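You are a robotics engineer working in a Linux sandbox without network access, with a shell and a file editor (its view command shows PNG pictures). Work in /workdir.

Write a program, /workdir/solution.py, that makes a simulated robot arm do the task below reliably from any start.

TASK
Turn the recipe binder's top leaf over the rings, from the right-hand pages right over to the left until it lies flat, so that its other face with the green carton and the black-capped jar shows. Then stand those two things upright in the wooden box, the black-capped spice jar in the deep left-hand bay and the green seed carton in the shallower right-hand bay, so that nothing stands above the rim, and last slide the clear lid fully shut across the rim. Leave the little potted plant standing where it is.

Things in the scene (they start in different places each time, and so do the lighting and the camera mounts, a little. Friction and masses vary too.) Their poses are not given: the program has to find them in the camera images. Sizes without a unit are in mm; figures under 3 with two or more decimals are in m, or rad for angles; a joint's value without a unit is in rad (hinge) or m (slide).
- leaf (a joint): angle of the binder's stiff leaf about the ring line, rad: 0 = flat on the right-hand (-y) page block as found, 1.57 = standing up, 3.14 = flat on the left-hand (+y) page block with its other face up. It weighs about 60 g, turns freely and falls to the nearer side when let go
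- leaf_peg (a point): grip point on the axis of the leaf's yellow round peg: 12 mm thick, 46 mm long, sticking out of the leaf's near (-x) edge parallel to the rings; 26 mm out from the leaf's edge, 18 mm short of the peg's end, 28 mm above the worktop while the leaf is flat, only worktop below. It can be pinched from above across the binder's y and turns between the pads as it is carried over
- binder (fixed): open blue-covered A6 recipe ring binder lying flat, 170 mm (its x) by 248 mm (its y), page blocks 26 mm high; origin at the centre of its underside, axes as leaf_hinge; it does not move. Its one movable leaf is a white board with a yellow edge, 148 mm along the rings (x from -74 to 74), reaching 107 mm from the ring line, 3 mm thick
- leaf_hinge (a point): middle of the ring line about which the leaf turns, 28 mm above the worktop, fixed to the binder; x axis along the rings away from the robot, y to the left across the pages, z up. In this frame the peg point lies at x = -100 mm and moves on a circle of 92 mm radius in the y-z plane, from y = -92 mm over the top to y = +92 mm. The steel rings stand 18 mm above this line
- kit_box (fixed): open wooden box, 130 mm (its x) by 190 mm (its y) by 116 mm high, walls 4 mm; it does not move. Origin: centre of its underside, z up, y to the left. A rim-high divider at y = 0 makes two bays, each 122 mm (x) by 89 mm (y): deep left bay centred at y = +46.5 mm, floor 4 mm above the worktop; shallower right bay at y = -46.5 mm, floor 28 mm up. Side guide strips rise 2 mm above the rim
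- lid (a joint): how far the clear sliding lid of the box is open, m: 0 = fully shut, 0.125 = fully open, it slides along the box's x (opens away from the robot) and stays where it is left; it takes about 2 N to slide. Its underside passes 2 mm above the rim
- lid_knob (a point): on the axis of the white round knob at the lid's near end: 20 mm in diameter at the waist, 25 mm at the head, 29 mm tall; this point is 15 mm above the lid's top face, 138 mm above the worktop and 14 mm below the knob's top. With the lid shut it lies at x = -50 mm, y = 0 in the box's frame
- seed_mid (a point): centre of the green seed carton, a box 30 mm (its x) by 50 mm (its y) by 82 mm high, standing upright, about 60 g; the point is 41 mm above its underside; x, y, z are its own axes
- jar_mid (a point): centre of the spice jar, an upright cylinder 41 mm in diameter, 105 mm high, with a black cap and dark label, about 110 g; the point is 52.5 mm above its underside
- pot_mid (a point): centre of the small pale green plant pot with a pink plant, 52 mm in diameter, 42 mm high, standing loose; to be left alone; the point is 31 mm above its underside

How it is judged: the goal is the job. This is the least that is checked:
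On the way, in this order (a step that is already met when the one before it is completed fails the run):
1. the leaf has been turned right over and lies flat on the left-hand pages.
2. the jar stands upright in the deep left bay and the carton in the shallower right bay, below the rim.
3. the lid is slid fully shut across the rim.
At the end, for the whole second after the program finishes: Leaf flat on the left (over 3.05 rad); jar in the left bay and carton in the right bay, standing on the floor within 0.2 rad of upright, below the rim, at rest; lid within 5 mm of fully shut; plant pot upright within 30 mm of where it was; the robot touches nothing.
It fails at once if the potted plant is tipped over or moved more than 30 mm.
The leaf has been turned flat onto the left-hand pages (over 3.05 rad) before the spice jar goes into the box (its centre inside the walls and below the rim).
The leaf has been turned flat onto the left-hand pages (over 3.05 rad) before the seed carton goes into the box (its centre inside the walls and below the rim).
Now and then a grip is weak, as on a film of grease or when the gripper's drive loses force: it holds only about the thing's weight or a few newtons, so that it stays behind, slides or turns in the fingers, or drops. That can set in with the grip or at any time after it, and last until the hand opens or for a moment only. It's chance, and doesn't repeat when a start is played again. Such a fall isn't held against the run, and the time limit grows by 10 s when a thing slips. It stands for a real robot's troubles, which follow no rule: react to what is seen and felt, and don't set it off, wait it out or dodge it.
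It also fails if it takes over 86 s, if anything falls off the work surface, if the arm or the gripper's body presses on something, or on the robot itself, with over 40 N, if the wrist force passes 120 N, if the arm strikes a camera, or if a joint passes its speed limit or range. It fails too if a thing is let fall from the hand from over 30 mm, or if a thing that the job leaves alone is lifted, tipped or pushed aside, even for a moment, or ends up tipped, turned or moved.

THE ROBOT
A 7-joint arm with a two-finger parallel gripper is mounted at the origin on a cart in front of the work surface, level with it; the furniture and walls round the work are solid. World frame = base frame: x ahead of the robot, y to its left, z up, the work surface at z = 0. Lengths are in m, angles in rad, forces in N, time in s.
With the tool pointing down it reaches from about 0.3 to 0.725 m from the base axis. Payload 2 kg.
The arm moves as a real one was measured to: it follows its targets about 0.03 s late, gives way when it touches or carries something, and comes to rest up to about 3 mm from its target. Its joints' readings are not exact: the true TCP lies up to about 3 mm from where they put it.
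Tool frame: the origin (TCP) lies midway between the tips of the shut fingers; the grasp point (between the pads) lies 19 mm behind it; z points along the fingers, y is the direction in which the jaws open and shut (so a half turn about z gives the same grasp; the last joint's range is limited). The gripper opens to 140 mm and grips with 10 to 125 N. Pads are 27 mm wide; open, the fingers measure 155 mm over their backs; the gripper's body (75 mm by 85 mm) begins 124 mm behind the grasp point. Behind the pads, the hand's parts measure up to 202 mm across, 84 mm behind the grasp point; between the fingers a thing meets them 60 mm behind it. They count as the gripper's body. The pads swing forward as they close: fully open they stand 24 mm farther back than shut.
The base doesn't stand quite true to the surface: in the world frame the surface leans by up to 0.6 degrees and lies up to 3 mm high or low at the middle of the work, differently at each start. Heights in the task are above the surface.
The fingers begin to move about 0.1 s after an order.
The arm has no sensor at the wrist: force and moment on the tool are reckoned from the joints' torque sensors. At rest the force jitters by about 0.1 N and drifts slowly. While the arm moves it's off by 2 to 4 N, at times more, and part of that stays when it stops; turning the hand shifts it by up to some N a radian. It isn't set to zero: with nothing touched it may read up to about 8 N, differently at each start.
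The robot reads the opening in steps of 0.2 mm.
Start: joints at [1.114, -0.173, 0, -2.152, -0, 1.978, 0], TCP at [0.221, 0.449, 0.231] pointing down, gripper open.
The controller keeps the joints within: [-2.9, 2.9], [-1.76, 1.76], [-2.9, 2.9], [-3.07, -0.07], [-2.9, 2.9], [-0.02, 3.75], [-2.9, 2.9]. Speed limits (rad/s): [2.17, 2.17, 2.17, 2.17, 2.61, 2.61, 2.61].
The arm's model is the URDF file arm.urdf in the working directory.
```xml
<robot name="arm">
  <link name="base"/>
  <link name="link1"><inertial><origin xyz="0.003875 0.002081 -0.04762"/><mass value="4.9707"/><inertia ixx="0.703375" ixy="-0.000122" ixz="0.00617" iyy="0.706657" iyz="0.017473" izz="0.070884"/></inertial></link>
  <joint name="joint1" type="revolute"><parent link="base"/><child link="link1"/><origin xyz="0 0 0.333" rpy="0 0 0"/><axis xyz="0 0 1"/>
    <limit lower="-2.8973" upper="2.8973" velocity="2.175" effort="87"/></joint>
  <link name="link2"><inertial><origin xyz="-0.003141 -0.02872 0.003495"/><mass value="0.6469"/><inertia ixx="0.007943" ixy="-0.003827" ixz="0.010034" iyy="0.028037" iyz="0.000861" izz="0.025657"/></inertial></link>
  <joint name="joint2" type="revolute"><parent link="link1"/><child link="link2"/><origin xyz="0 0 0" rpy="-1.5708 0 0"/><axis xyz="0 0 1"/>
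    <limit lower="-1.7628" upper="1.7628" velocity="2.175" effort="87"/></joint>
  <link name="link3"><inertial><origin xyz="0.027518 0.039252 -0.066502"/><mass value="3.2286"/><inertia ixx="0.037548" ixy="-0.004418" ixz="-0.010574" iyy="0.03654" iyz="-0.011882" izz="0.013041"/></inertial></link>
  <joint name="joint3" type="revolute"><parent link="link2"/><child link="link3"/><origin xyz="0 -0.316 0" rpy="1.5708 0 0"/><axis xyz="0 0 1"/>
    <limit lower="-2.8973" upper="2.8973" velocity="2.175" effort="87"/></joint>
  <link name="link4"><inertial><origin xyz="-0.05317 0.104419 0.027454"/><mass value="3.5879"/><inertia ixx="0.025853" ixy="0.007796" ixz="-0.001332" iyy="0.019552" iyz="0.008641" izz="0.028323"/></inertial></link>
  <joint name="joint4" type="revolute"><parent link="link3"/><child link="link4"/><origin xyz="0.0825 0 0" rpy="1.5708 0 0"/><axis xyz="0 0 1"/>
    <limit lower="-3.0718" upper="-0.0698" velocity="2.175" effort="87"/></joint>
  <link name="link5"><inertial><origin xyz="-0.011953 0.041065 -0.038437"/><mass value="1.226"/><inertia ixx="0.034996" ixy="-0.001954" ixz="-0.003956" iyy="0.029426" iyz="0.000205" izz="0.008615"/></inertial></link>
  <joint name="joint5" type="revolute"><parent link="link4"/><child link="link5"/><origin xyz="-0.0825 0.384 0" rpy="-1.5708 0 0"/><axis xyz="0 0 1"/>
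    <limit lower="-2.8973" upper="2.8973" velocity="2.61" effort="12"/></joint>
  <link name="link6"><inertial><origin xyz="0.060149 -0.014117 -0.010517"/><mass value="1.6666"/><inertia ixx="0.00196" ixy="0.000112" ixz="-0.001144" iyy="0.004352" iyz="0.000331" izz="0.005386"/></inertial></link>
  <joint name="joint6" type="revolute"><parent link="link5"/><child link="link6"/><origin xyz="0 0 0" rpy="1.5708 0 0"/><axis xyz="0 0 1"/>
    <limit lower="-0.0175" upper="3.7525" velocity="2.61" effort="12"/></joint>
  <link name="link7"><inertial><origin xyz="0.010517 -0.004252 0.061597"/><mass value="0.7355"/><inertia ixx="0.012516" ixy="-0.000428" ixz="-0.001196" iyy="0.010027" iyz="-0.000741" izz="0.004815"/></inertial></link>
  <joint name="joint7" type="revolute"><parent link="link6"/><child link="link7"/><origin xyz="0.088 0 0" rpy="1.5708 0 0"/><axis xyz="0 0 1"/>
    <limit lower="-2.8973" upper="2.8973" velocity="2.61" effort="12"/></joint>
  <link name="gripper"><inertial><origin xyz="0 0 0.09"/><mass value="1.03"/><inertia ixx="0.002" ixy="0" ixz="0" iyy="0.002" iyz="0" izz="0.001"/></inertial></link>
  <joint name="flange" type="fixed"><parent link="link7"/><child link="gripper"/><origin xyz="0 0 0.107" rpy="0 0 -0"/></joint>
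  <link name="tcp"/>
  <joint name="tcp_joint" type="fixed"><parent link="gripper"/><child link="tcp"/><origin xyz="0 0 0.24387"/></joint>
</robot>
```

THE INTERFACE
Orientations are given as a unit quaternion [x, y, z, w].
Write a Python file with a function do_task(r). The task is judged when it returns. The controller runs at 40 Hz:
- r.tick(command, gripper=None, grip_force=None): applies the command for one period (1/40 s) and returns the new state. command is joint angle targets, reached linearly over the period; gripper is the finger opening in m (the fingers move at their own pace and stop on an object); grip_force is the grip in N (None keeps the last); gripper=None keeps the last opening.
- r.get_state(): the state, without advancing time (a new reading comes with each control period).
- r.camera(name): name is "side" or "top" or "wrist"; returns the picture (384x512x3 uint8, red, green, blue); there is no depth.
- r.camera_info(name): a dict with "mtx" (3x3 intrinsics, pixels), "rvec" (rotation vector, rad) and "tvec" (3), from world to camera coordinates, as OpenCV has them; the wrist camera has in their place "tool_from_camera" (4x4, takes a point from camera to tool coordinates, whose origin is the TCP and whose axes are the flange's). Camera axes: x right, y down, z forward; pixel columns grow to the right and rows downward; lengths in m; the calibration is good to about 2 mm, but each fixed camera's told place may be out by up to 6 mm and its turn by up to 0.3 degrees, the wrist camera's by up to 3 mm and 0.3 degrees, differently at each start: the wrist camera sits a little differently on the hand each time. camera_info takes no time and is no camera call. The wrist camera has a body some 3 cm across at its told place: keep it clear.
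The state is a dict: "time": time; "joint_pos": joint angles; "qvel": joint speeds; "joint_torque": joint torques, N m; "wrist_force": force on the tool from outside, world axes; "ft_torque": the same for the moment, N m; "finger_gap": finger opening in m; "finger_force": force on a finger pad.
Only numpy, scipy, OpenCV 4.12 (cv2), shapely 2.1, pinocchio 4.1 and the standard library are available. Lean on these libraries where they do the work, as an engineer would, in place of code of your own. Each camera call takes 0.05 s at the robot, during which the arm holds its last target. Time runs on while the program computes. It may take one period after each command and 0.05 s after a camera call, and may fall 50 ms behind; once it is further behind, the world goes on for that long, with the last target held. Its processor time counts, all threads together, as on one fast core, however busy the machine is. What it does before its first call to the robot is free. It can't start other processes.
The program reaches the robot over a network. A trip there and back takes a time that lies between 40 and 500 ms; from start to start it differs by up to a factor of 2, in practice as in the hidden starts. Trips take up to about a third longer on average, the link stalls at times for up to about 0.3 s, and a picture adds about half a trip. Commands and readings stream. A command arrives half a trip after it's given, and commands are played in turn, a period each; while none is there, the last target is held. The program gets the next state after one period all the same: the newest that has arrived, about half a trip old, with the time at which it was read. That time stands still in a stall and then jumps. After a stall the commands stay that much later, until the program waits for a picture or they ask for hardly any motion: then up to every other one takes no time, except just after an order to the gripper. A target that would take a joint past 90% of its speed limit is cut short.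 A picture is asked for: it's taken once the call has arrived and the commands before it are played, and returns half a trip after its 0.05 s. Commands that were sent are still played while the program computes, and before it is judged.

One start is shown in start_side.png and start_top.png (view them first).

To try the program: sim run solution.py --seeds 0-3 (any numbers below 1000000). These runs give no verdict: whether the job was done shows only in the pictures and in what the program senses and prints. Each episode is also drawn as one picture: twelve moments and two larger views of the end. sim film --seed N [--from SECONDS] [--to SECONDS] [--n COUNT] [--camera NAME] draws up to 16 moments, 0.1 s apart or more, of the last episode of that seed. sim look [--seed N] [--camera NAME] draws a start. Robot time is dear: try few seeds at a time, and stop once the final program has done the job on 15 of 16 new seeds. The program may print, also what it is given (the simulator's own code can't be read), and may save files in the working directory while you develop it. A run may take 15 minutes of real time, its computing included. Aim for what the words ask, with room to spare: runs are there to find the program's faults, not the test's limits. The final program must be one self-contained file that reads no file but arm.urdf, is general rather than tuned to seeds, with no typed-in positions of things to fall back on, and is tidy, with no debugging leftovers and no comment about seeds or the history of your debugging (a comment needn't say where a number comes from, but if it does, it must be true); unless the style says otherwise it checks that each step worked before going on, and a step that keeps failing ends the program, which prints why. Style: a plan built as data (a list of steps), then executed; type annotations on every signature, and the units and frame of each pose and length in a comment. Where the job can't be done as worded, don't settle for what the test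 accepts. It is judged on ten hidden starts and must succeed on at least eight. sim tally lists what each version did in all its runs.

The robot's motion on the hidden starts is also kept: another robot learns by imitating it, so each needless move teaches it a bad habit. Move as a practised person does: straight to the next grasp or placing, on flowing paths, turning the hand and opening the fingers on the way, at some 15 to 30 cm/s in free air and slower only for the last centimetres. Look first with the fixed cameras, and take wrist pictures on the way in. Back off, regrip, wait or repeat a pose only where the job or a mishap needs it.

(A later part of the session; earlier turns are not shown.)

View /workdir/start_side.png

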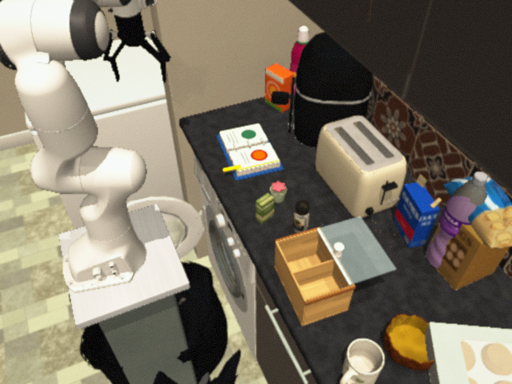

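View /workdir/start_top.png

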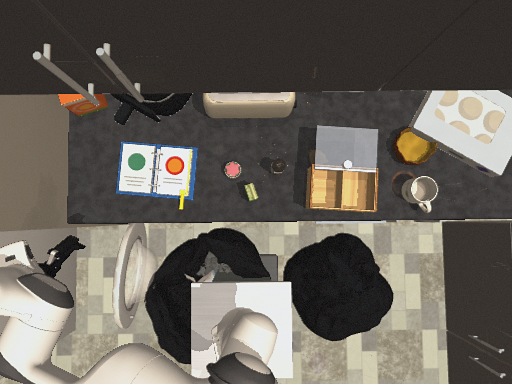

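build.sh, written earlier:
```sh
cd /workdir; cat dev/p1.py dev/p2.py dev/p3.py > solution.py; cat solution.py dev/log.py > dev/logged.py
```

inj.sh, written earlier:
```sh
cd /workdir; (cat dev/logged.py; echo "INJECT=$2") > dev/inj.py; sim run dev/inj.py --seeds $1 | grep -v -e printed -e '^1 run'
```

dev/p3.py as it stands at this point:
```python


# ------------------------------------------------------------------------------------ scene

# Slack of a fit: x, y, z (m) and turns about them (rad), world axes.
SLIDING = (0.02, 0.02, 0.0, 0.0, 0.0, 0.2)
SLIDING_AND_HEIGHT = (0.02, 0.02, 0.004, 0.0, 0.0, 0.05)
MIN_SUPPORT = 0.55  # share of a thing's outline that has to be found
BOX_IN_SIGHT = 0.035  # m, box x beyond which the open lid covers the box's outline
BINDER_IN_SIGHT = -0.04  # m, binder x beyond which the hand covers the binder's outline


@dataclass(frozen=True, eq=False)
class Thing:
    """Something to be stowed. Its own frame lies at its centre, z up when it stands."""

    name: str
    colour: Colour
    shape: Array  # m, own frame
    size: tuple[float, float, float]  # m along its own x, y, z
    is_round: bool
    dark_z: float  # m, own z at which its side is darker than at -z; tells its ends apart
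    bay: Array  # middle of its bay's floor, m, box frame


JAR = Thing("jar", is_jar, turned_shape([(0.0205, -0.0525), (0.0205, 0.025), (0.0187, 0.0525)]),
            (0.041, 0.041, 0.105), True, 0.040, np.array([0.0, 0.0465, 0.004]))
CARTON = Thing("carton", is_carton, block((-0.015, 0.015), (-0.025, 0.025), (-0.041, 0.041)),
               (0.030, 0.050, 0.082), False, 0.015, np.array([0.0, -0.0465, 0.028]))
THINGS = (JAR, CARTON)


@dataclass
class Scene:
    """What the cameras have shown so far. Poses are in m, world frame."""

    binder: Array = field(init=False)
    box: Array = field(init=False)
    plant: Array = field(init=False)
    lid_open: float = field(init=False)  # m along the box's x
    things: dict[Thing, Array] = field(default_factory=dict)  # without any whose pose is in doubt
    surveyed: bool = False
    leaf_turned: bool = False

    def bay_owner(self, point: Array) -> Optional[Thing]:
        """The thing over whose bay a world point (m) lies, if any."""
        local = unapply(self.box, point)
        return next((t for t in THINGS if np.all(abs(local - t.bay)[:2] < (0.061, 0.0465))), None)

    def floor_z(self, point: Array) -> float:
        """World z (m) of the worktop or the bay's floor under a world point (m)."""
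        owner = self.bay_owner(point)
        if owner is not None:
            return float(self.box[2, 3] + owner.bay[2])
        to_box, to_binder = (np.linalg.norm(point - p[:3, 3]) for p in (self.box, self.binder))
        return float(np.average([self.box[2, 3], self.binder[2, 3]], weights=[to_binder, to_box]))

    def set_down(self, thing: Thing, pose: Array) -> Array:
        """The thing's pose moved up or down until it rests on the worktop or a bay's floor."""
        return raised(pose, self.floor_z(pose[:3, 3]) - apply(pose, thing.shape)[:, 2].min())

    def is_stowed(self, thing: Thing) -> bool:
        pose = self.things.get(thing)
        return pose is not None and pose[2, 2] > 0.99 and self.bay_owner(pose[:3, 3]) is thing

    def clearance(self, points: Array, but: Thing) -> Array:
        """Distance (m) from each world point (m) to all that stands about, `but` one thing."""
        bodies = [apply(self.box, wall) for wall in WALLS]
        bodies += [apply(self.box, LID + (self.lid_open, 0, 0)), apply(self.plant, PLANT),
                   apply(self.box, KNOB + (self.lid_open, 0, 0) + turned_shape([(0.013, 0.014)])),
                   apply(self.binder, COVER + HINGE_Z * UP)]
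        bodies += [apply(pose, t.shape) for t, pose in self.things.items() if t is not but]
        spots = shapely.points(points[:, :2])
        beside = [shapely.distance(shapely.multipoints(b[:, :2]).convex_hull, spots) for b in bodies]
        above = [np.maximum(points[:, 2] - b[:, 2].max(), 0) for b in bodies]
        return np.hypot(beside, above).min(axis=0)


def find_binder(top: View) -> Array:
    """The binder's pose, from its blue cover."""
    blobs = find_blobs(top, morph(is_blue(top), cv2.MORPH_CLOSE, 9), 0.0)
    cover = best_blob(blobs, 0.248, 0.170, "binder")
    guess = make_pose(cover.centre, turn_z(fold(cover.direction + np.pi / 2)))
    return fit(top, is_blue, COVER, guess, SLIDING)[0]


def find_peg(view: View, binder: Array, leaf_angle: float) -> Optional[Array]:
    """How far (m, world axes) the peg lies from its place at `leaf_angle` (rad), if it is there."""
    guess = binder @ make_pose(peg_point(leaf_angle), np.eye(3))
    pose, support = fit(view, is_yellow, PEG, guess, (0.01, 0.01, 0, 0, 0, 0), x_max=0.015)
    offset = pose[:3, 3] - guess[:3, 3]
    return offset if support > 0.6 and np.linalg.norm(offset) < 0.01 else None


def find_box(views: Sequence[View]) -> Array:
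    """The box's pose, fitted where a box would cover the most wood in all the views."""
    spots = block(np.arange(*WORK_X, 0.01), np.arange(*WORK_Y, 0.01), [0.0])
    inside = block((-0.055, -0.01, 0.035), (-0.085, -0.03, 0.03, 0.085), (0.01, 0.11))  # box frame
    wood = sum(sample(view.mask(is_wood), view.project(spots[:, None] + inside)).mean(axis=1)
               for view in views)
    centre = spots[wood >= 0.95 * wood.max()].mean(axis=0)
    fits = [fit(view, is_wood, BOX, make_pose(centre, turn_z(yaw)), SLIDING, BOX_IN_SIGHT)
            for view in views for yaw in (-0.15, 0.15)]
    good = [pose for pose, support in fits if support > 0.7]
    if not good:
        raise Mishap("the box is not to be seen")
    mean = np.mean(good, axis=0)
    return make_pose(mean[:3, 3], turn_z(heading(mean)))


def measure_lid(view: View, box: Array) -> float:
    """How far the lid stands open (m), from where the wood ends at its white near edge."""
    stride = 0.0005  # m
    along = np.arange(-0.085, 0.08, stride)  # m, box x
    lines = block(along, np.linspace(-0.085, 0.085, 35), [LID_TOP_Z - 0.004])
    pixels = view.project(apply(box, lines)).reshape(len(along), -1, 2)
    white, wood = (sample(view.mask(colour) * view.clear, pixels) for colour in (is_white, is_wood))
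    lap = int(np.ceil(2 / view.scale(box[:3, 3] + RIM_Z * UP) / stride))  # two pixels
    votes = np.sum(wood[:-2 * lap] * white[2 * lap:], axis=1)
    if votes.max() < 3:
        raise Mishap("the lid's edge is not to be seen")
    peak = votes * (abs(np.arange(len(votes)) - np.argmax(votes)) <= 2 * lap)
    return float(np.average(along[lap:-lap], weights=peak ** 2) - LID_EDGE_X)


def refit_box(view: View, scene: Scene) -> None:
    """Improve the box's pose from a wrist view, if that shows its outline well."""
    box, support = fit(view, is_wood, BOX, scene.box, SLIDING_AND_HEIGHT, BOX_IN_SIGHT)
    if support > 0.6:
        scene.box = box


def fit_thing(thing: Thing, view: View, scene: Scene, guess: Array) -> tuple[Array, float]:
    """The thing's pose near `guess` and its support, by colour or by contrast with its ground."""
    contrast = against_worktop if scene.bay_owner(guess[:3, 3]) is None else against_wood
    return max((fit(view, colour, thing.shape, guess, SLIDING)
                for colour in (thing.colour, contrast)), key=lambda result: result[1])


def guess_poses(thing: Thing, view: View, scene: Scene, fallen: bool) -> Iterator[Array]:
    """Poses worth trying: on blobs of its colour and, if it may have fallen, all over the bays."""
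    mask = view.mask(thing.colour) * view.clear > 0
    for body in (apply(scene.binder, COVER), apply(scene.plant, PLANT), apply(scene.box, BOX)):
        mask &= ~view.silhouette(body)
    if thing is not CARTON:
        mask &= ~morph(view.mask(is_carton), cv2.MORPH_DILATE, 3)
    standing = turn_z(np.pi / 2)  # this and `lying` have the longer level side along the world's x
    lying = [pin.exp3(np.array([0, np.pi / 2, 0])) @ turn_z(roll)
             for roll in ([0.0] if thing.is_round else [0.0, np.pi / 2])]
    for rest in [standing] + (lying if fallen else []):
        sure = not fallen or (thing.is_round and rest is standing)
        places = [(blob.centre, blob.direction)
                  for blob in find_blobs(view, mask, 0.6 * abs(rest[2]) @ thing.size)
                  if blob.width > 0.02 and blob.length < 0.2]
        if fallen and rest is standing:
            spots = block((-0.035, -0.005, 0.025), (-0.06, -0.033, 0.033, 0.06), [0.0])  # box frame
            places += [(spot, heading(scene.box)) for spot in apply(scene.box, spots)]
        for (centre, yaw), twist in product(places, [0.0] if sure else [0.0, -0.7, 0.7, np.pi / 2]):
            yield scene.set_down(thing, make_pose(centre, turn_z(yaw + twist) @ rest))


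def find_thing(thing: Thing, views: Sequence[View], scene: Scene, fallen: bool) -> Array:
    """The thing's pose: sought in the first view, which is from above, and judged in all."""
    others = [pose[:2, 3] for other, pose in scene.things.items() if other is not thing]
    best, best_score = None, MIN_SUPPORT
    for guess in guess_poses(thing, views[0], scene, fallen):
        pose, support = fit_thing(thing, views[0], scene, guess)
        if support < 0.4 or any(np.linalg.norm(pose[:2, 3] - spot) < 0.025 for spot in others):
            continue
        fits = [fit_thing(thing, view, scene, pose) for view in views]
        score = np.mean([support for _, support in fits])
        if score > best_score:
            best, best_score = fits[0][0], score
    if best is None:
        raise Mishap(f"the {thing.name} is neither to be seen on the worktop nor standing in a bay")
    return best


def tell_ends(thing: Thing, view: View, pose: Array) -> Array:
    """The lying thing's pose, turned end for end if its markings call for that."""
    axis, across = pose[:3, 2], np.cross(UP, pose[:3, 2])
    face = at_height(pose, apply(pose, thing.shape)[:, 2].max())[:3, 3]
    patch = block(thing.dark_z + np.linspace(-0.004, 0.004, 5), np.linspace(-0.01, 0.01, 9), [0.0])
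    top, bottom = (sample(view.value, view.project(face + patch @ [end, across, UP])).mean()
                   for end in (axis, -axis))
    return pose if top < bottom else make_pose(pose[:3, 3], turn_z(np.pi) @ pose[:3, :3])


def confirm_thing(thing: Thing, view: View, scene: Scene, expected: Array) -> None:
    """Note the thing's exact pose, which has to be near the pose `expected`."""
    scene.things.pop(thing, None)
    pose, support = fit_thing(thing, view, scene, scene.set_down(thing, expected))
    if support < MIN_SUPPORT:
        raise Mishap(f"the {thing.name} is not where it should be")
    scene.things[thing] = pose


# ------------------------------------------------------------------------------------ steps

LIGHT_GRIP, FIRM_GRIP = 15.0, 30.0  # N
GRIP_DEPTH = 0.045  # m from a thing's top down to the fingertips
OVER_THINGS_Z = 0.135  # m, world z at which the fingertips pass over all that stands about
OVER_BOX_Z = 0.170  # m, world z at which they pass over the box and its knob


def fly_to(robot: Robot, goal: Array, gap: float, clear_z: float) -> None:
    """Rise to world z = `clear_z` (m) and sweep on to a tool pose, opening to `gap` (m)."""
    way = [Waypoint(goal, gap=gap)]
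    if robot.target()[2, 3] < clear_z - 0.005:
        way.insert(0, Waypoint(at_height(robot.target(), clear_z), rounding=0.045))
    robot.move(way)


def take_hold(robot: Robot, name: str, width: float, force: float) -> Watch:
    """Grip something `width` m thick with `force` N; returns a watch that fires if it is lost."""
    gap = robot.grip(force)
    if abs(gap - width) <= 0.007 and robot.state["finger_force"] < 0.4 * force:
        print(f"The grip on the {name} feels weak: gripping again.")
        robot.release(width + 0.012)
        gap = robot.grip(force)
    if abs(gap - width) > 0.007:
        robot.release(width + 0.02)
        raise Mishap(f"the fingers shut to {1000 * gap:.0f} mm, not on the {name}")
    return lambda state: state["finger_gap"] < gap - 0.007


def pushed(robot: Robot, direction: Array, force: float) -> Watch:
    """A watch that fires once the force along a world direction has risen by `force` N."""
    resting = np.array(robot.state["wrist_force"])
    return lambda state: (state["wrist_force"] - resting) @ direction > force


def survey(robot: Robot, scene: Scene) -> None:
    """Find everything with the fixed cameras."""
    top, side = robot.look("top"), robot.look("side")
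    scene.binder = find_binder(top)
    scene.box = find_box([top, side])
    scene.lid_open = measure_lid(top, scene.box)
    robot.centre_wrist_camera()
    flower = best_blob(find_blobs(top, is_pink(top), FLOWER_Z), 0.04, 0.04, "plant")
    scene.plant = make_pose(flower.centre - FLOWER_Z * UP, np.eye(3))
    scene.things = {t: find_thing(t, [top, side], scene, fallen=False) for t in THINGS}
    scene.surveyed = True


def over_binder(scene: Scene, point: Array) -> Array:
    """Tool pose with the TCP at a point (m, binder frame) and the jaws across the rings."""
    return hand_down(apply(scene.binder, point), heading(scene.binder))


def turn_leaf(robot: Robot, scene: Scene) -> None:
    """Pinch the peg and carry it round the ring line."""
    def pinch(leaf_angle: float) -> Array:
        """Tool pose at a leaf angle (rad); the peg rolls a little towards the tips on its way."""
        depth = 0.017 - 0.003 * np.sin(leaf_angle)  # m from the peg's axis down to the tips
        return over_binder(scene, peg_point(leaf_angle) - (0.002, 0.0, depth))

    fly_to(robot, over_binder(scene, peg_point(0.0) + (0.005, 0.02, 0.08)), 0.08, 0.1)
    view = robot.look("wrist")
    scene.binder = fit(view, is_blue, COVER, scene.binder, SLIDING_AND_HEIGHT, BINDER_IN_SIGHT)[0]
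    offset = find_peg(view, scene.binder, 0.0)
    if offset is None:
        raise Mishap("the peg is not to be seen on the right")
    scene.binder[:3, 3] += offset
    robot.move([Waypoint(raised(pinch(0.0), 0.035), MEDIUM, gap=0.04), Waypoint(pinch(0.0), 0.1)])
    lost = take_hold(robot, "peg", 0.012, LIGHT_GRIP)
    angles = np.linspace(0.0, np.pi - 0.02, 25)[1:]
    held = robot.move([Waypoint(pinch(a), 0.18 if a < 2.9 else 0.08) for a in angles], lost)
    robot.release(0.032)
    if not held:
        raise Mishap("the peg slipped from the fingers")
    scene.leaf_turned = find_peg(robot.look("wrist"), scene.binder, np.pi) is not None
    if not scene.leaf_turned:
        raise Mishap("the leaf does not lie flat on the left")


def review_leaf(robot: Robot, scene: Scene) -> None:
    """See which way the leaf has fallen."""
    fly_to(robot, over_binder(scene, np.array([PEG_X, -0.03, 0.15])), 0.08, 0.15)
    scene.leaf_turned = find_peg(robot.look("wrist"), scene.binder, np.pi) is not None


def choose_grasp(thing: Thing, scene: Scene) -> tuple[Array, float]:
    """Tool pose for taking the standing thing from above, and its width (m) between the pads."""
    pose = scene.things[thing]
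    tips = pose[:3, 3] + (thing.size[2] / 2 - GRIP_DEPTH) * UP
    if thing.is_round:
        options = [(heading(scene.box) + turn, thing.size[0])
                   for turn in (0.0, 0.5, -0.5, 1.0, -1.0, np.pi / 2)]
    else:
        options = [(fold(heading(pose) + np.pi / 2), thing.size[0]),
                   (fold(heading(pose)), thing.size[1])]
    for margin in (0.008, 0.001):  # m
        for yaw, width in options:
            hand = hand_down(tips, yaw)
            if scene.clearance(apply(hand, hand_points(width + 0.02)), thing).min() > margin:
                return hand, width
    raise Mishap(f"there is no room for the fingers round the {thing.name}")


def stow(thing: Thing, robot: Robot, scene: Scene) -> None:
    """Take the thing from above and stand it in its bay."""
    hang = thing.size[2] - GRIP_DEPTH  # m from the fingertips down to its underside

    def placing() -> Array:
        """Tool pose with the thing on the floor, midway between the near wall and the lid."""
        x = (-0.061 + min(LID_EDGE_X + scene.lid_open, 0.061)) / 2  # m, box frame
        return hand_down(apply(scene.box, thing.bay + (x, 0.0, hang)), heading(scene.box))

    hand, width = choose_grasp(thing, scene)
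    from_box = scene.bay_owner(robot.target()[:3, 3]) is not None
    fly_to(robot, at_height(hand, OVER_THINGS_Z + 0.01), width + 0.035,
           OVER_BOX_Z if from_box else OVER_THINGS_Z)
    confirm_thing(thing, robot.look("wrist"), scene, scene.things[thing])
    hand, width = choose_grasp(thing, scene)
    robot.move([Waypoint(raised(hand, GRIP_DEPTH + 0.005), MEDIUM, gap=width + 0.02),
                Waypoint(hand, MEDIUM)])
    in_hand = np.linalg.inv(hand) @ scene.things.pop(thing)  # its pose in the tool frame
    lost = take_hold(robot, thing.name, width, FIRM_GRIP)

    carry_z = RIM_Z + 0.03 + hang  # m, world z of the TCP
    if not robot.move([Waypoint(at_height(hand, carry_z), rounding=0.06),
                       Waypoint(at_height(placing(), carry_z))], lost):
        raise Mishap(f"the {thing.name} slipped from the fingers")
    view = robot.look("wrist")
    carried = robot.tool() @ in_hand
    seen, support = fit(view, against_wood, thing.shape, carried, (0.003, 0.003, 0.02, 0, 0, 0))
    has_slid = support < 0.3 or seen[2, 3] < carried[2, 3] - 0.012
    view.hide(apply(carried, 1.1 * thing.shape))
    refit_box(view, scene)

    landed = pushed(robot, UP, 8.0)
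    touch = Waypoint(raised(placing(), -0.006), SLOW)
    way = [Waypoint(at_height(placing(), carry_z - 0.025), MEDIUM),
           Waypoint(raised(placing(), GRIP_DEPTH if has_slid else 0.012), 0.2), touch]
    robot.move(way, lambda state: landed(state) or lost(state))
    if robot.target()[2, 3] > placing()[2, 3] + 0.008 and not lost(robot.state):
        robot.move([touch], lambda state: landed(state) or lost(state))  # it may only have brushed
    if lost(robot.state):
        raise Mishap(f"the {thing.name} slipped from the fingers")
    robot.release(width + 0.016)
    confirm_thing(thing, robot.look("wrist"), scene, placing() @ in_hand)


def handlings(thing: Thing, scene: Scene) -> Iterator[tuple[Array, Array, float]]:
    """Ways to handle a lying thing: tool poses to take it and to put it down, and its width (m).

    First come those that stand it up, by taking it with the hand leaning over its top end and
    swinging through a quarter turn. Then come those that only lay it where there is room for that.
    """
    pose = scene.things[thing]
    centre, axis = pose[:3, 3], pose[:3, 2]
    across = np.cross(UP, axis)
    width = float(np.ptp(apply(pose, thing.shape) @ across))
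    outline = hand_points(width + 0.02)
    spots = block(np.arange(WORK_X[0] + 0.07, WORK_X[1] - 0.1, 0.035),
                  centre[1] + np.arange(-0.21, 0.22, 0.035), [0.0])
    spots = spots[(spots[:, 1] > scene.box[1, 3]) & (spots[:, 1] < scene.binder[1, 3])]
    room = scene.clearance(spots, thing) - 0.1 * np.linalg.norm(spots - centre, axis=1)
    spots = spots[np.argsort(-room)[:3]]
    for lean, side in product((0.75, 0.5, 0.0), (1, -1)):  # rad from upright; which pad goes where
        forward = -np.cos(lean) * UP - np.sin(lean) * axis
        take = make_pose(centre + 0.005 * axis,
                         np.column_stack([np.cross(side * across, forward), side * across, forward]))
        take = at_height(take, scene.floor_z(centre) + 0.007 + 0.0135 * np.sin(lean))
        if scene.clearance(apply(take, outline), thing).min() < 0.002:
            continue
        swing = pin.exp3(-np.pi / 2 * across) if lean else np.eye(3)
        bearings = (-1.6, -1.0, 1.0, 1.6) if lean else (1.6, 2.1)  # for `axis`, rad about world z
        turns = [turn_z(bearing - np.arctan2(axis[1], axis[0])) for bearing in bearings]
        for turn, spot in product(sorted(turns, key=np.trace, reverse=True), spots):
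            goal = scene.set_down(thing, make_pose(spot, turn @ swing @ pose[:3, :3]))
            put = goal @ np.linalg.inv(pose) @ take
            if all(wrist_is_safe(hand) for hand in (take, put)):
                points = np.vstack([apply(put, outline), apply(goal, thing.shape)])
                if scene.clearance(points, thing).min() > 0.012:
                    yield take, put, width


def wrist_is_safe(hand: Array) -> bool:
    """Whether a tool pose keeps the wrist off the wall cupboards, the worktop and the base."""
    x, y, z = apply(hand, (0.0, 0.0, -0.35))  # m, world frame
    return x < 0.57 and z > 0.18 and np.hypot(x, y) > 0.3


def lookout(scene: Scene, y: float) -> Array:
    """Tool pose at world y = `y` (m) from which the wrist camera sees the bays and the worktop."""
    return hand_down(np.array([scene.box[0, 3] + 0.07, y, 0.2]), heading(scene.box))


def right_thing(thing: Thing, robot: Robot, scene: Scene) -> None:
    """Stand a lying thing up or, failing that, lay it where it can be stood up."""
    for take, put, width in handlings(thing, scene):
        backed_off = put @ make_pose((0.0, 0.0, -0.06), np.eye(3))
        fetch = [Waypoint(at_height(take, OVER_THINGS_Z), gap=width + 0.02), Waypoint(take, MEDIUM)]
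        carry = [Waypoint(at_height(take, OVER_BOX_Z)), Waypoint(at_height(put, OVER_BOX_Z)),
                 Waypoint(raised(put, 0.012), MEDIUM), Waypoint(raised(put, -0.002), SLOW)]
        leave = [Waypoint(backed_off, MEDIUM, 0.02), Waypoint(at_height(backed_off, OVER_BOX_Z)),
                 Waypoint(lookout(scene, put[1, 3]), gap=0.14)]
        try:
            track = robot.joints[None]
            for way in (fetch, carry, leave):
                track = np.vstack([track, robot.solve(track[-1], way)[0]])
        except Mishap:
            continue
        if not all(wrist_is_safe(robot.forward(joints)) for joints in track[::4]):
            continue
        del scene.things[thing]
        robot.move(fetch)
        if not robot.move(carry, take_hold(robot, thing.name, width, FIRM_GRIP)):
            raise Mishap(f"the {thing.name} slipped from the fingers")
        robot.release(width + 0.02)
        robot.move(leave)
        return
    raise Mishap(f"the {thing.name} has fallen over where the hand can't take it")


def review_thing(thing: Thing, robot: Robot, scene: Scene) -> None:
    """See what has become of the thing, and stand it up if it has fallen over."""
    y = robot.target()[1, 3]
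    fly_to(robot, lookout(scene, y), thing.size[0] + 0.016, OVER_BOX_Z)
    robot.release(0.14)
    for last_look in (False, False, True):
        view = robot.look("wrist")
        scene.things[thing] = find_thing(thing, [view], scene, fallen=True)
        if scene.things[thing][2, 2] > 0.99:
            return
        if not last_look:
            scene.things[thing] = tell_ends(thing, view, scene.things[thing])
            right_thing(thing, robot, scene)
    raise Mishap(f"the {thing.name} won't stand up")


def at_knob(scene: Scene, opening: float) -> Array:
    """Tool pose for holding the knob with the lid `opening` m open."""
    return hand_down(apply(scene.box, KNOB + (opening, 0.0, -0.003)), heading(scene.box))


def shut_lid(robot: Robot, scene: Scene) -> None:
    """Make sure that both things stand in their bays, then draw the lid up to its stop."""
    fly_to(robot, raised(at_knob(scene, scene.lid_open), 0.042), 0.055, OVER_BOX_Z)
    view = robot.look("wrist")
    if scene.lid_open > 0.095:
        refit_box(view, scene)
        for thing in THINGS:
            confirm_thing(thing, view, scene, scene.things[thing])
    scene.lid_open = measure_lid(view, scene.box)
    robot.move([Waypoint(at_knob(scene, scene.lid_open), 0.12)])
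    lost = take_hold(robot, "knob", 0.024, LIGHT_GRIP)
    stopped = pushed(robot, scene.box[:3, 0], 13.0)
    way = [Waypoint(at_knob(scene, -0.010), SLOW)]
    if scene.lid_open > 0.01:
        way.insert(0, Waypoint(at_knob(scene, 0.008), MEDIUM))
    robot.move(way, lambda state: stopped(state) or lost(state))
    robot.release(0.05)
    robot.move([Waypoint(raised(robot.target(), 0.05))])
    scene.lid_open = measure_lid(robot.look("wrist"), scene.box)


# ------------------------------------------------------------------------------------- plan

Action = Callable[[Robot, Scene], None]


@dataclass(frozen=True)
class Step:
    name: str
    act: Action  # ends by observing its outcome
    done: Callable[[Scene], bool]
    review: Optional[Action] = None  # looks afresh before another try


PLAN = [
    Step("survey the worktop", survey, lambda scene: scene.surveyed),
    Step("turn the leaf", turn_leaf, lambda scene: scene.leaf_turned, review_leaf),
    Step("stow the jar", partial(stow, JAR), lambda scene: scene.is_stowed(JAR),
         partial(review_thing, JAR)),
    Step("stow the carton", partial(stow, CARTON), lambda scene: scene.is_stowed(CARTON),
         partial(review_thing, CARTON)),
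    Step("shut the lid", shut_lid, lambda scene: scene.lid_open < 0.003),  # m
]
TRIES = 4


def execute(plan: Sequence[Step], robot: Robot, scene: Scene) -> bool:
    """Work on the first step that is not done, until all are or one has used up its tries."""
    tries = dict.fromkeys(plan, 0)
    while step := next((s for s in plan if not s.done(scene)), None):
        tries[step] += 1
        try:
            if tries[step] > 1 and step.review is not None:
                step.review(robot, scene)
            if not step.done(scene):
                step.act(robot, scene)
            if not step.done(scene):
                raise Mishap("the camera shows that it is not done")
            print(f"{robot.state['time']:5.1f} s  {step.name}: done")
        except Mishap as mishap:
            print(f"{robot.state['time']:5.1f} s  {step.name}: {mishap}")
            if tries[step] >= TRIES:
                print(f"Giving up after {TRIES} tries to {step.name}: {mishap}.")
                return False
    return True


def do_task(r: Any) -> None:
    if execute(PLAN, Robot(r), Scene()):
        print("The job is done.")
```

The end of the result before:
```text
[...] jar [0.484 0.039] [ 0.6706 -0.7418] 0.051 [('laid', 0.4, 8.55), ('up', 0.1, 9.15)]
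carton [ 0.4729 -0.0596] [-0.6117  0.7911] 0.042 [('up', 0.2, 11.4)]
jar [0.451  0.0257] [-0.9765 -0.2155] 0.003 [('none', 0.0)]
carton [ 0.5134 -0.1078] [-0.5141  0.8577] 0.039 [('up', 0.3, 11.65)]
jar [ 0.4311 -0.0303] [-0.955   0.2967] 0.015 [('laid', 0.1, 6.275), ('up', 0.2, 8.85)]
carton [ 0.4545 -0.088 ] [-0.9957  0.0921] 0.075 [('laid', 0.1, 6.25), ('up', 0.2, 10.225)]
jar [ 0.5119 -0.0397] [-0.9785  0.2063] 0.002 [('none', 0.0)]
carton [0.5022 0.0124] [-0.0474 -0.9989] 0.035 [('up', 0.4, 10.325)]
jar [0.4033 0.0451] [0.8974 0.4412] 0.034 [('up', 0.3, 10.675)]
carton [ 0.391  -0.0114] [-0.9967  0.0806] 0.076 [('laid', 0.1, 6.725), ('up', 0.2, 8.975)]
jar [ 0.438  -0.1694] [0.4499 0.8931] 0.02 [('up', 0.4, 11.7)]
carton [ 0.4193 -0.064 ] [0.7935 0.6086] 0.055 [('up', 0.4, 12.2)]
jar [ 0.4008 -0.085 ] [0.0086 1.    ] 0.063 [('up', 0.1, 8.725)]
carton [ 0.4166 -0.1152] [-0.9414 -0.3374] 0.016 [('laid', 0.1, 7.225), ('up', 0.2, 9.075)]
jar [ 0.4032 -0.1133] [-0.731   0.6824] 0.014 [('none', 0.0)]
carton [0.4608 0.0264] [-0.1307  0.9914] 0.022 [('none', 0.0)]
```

```bash
cd /workdir; python3 - <<'E'
s=open('dev/p3.py').read()
a=s.index("    carried = robot.tool() @ in_hand"); b=s.index("    refit_box(view, scene)\n\n    landed")
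s=s[:a]+"    view.hide(apply(robot.tool() @ in_hand, 1.1 * thing.shape))\n"+s[b:]
s=s.replace("GRIP_DEPTH if has_slid else 0.012","0.012")
s=s.replace('''    for lean, side in product((0.75, 0.5, 0.0), (1, -1)):  # rad from upright; which pad goes where
''','''    # The hand's lean (rad from upright) and its shift towards the thing's top end (m).
    grasps = [(0.75, 0.005), (0.5, 0.005)] + [(0.0, d) for d in (0.0, -0.02, 0.02, -0.035, 0.035)]
    for (lean, shift), side in product(grasps, (1, -1)):
''').replace("centre + 0.005 * axis","centre + shift * axis")
s=s.replace("outline = hand_points(width + 0.02)","outline = hand_points(width + 0.016)").replace("OVER_THINGS_Z), gap=width + 0.02)","OVER_THINGS_Z), gap=width + 0.016)").replace("        robot.release(width + 0.02)\n        robot.move(leave)","        robot.release(width + 0.016)\n        robot.move(leave)")
open('dev/p3.py','w').write(s)
E
sh dev/build.sh; python3 dev/t4.py | grep -c "'up'"
sh dev/inj.sh 9 "{1:(40,14,0.008),3:(48,16,0.006)}"; sh dev/inj.sh 10 "{3:(52,16,0.006)}"
```

```text
33
seed 9: ran (23.49 s, 0.9 s of it while the program computed)
  peaks (forces smoothed over 0.04 s; joint_speed as a share of its limit): {'wrist_N': 11.53, 'joint_speed': 0.43}
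    tag 9876
       lid 0.1152
      0.4 s  survey the worktop: done
       INJECT 1 4.6333
      6.5 s  turn the leaf: done
     13.8 s  stow the jar: done
       INJECT 3 17.8333
     18.6 s  stow the carton: the carton slipped from the fingers
     20.0 s  stow the carton: the carton has fallen over where the hand can't take it
     20.9 s  stow the carton: the carton has fallen over where the hand can't take it
     21.9 s  stow the carton: there is no room for the fingers round the carton
    Giving up after 4 tries to stow the carton: there is no room for the fingers round the carton.
       supports [(3, 'iblu', 0.89), (3, 'iyel', 1.0), (4, 'iyel', 1.0), (5, 'ijar', 0.94), (5, 'awor', 0.78), (6, 'iwoo', 0.98), (7, 'ijar', 0.48), (7, 'awoo', 1.0), (8, 'icar', 0.92), (8, 'awor', 1.0)]
seed 9 drawn, picture: /workdir/pics/film_25_9.png
seed 10: ran (53.56 s, 1.1 s of it while the program computed)
  peaks (forces smoothed over 0.04 s; joint_speed as a share of its limit): {'wrist_N': 11.94, 'joint_speed': 0.59}
    tag 25379
       lid 0.1173
      0.4 s  survey the worktop: done
      6.6 s  turn the leaf: done
     13.8 s  stow the jar: done
       INJECT 3 18.3417
     19.1 s  stow the carton: the carton slipped from the fingers
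     24.4 s  stow the carton: the carton slipped from the fingers
     47.3 s  stow the carton: done
       lid 0.116
       lid 0.0006
     52.2 s  shut the lid: done
    The job is done.
       supports [(3, 'iblu', 0.93), (3, 'iyel', 1.0), (4, 'iyel', 1.0), (5, 'ijar', 0.93), (5, 'awor', 0.52), (6, 'iwoo', 0.98), (7, 'ijar', 1.0), (7, 'awoo', 1.0), (8, 'icar', 0.97), (8, 'awor', 0.99), (12, 'icar', 0.99), (12, 'awor', 1.0), (13, 'iwoo', 1.0), (14, 'icar', 0.76), (14, 'awoo', 0.86), (15, 'iwoo', 1.0), (15, 'ijar', 0.95), (15, 'awoo', 1.0), (15, 'icar', 0.77), (15, 'awoo', 0.99)]
seed 10 drawn, picture: /workdir/pics/film_26_10.png
```

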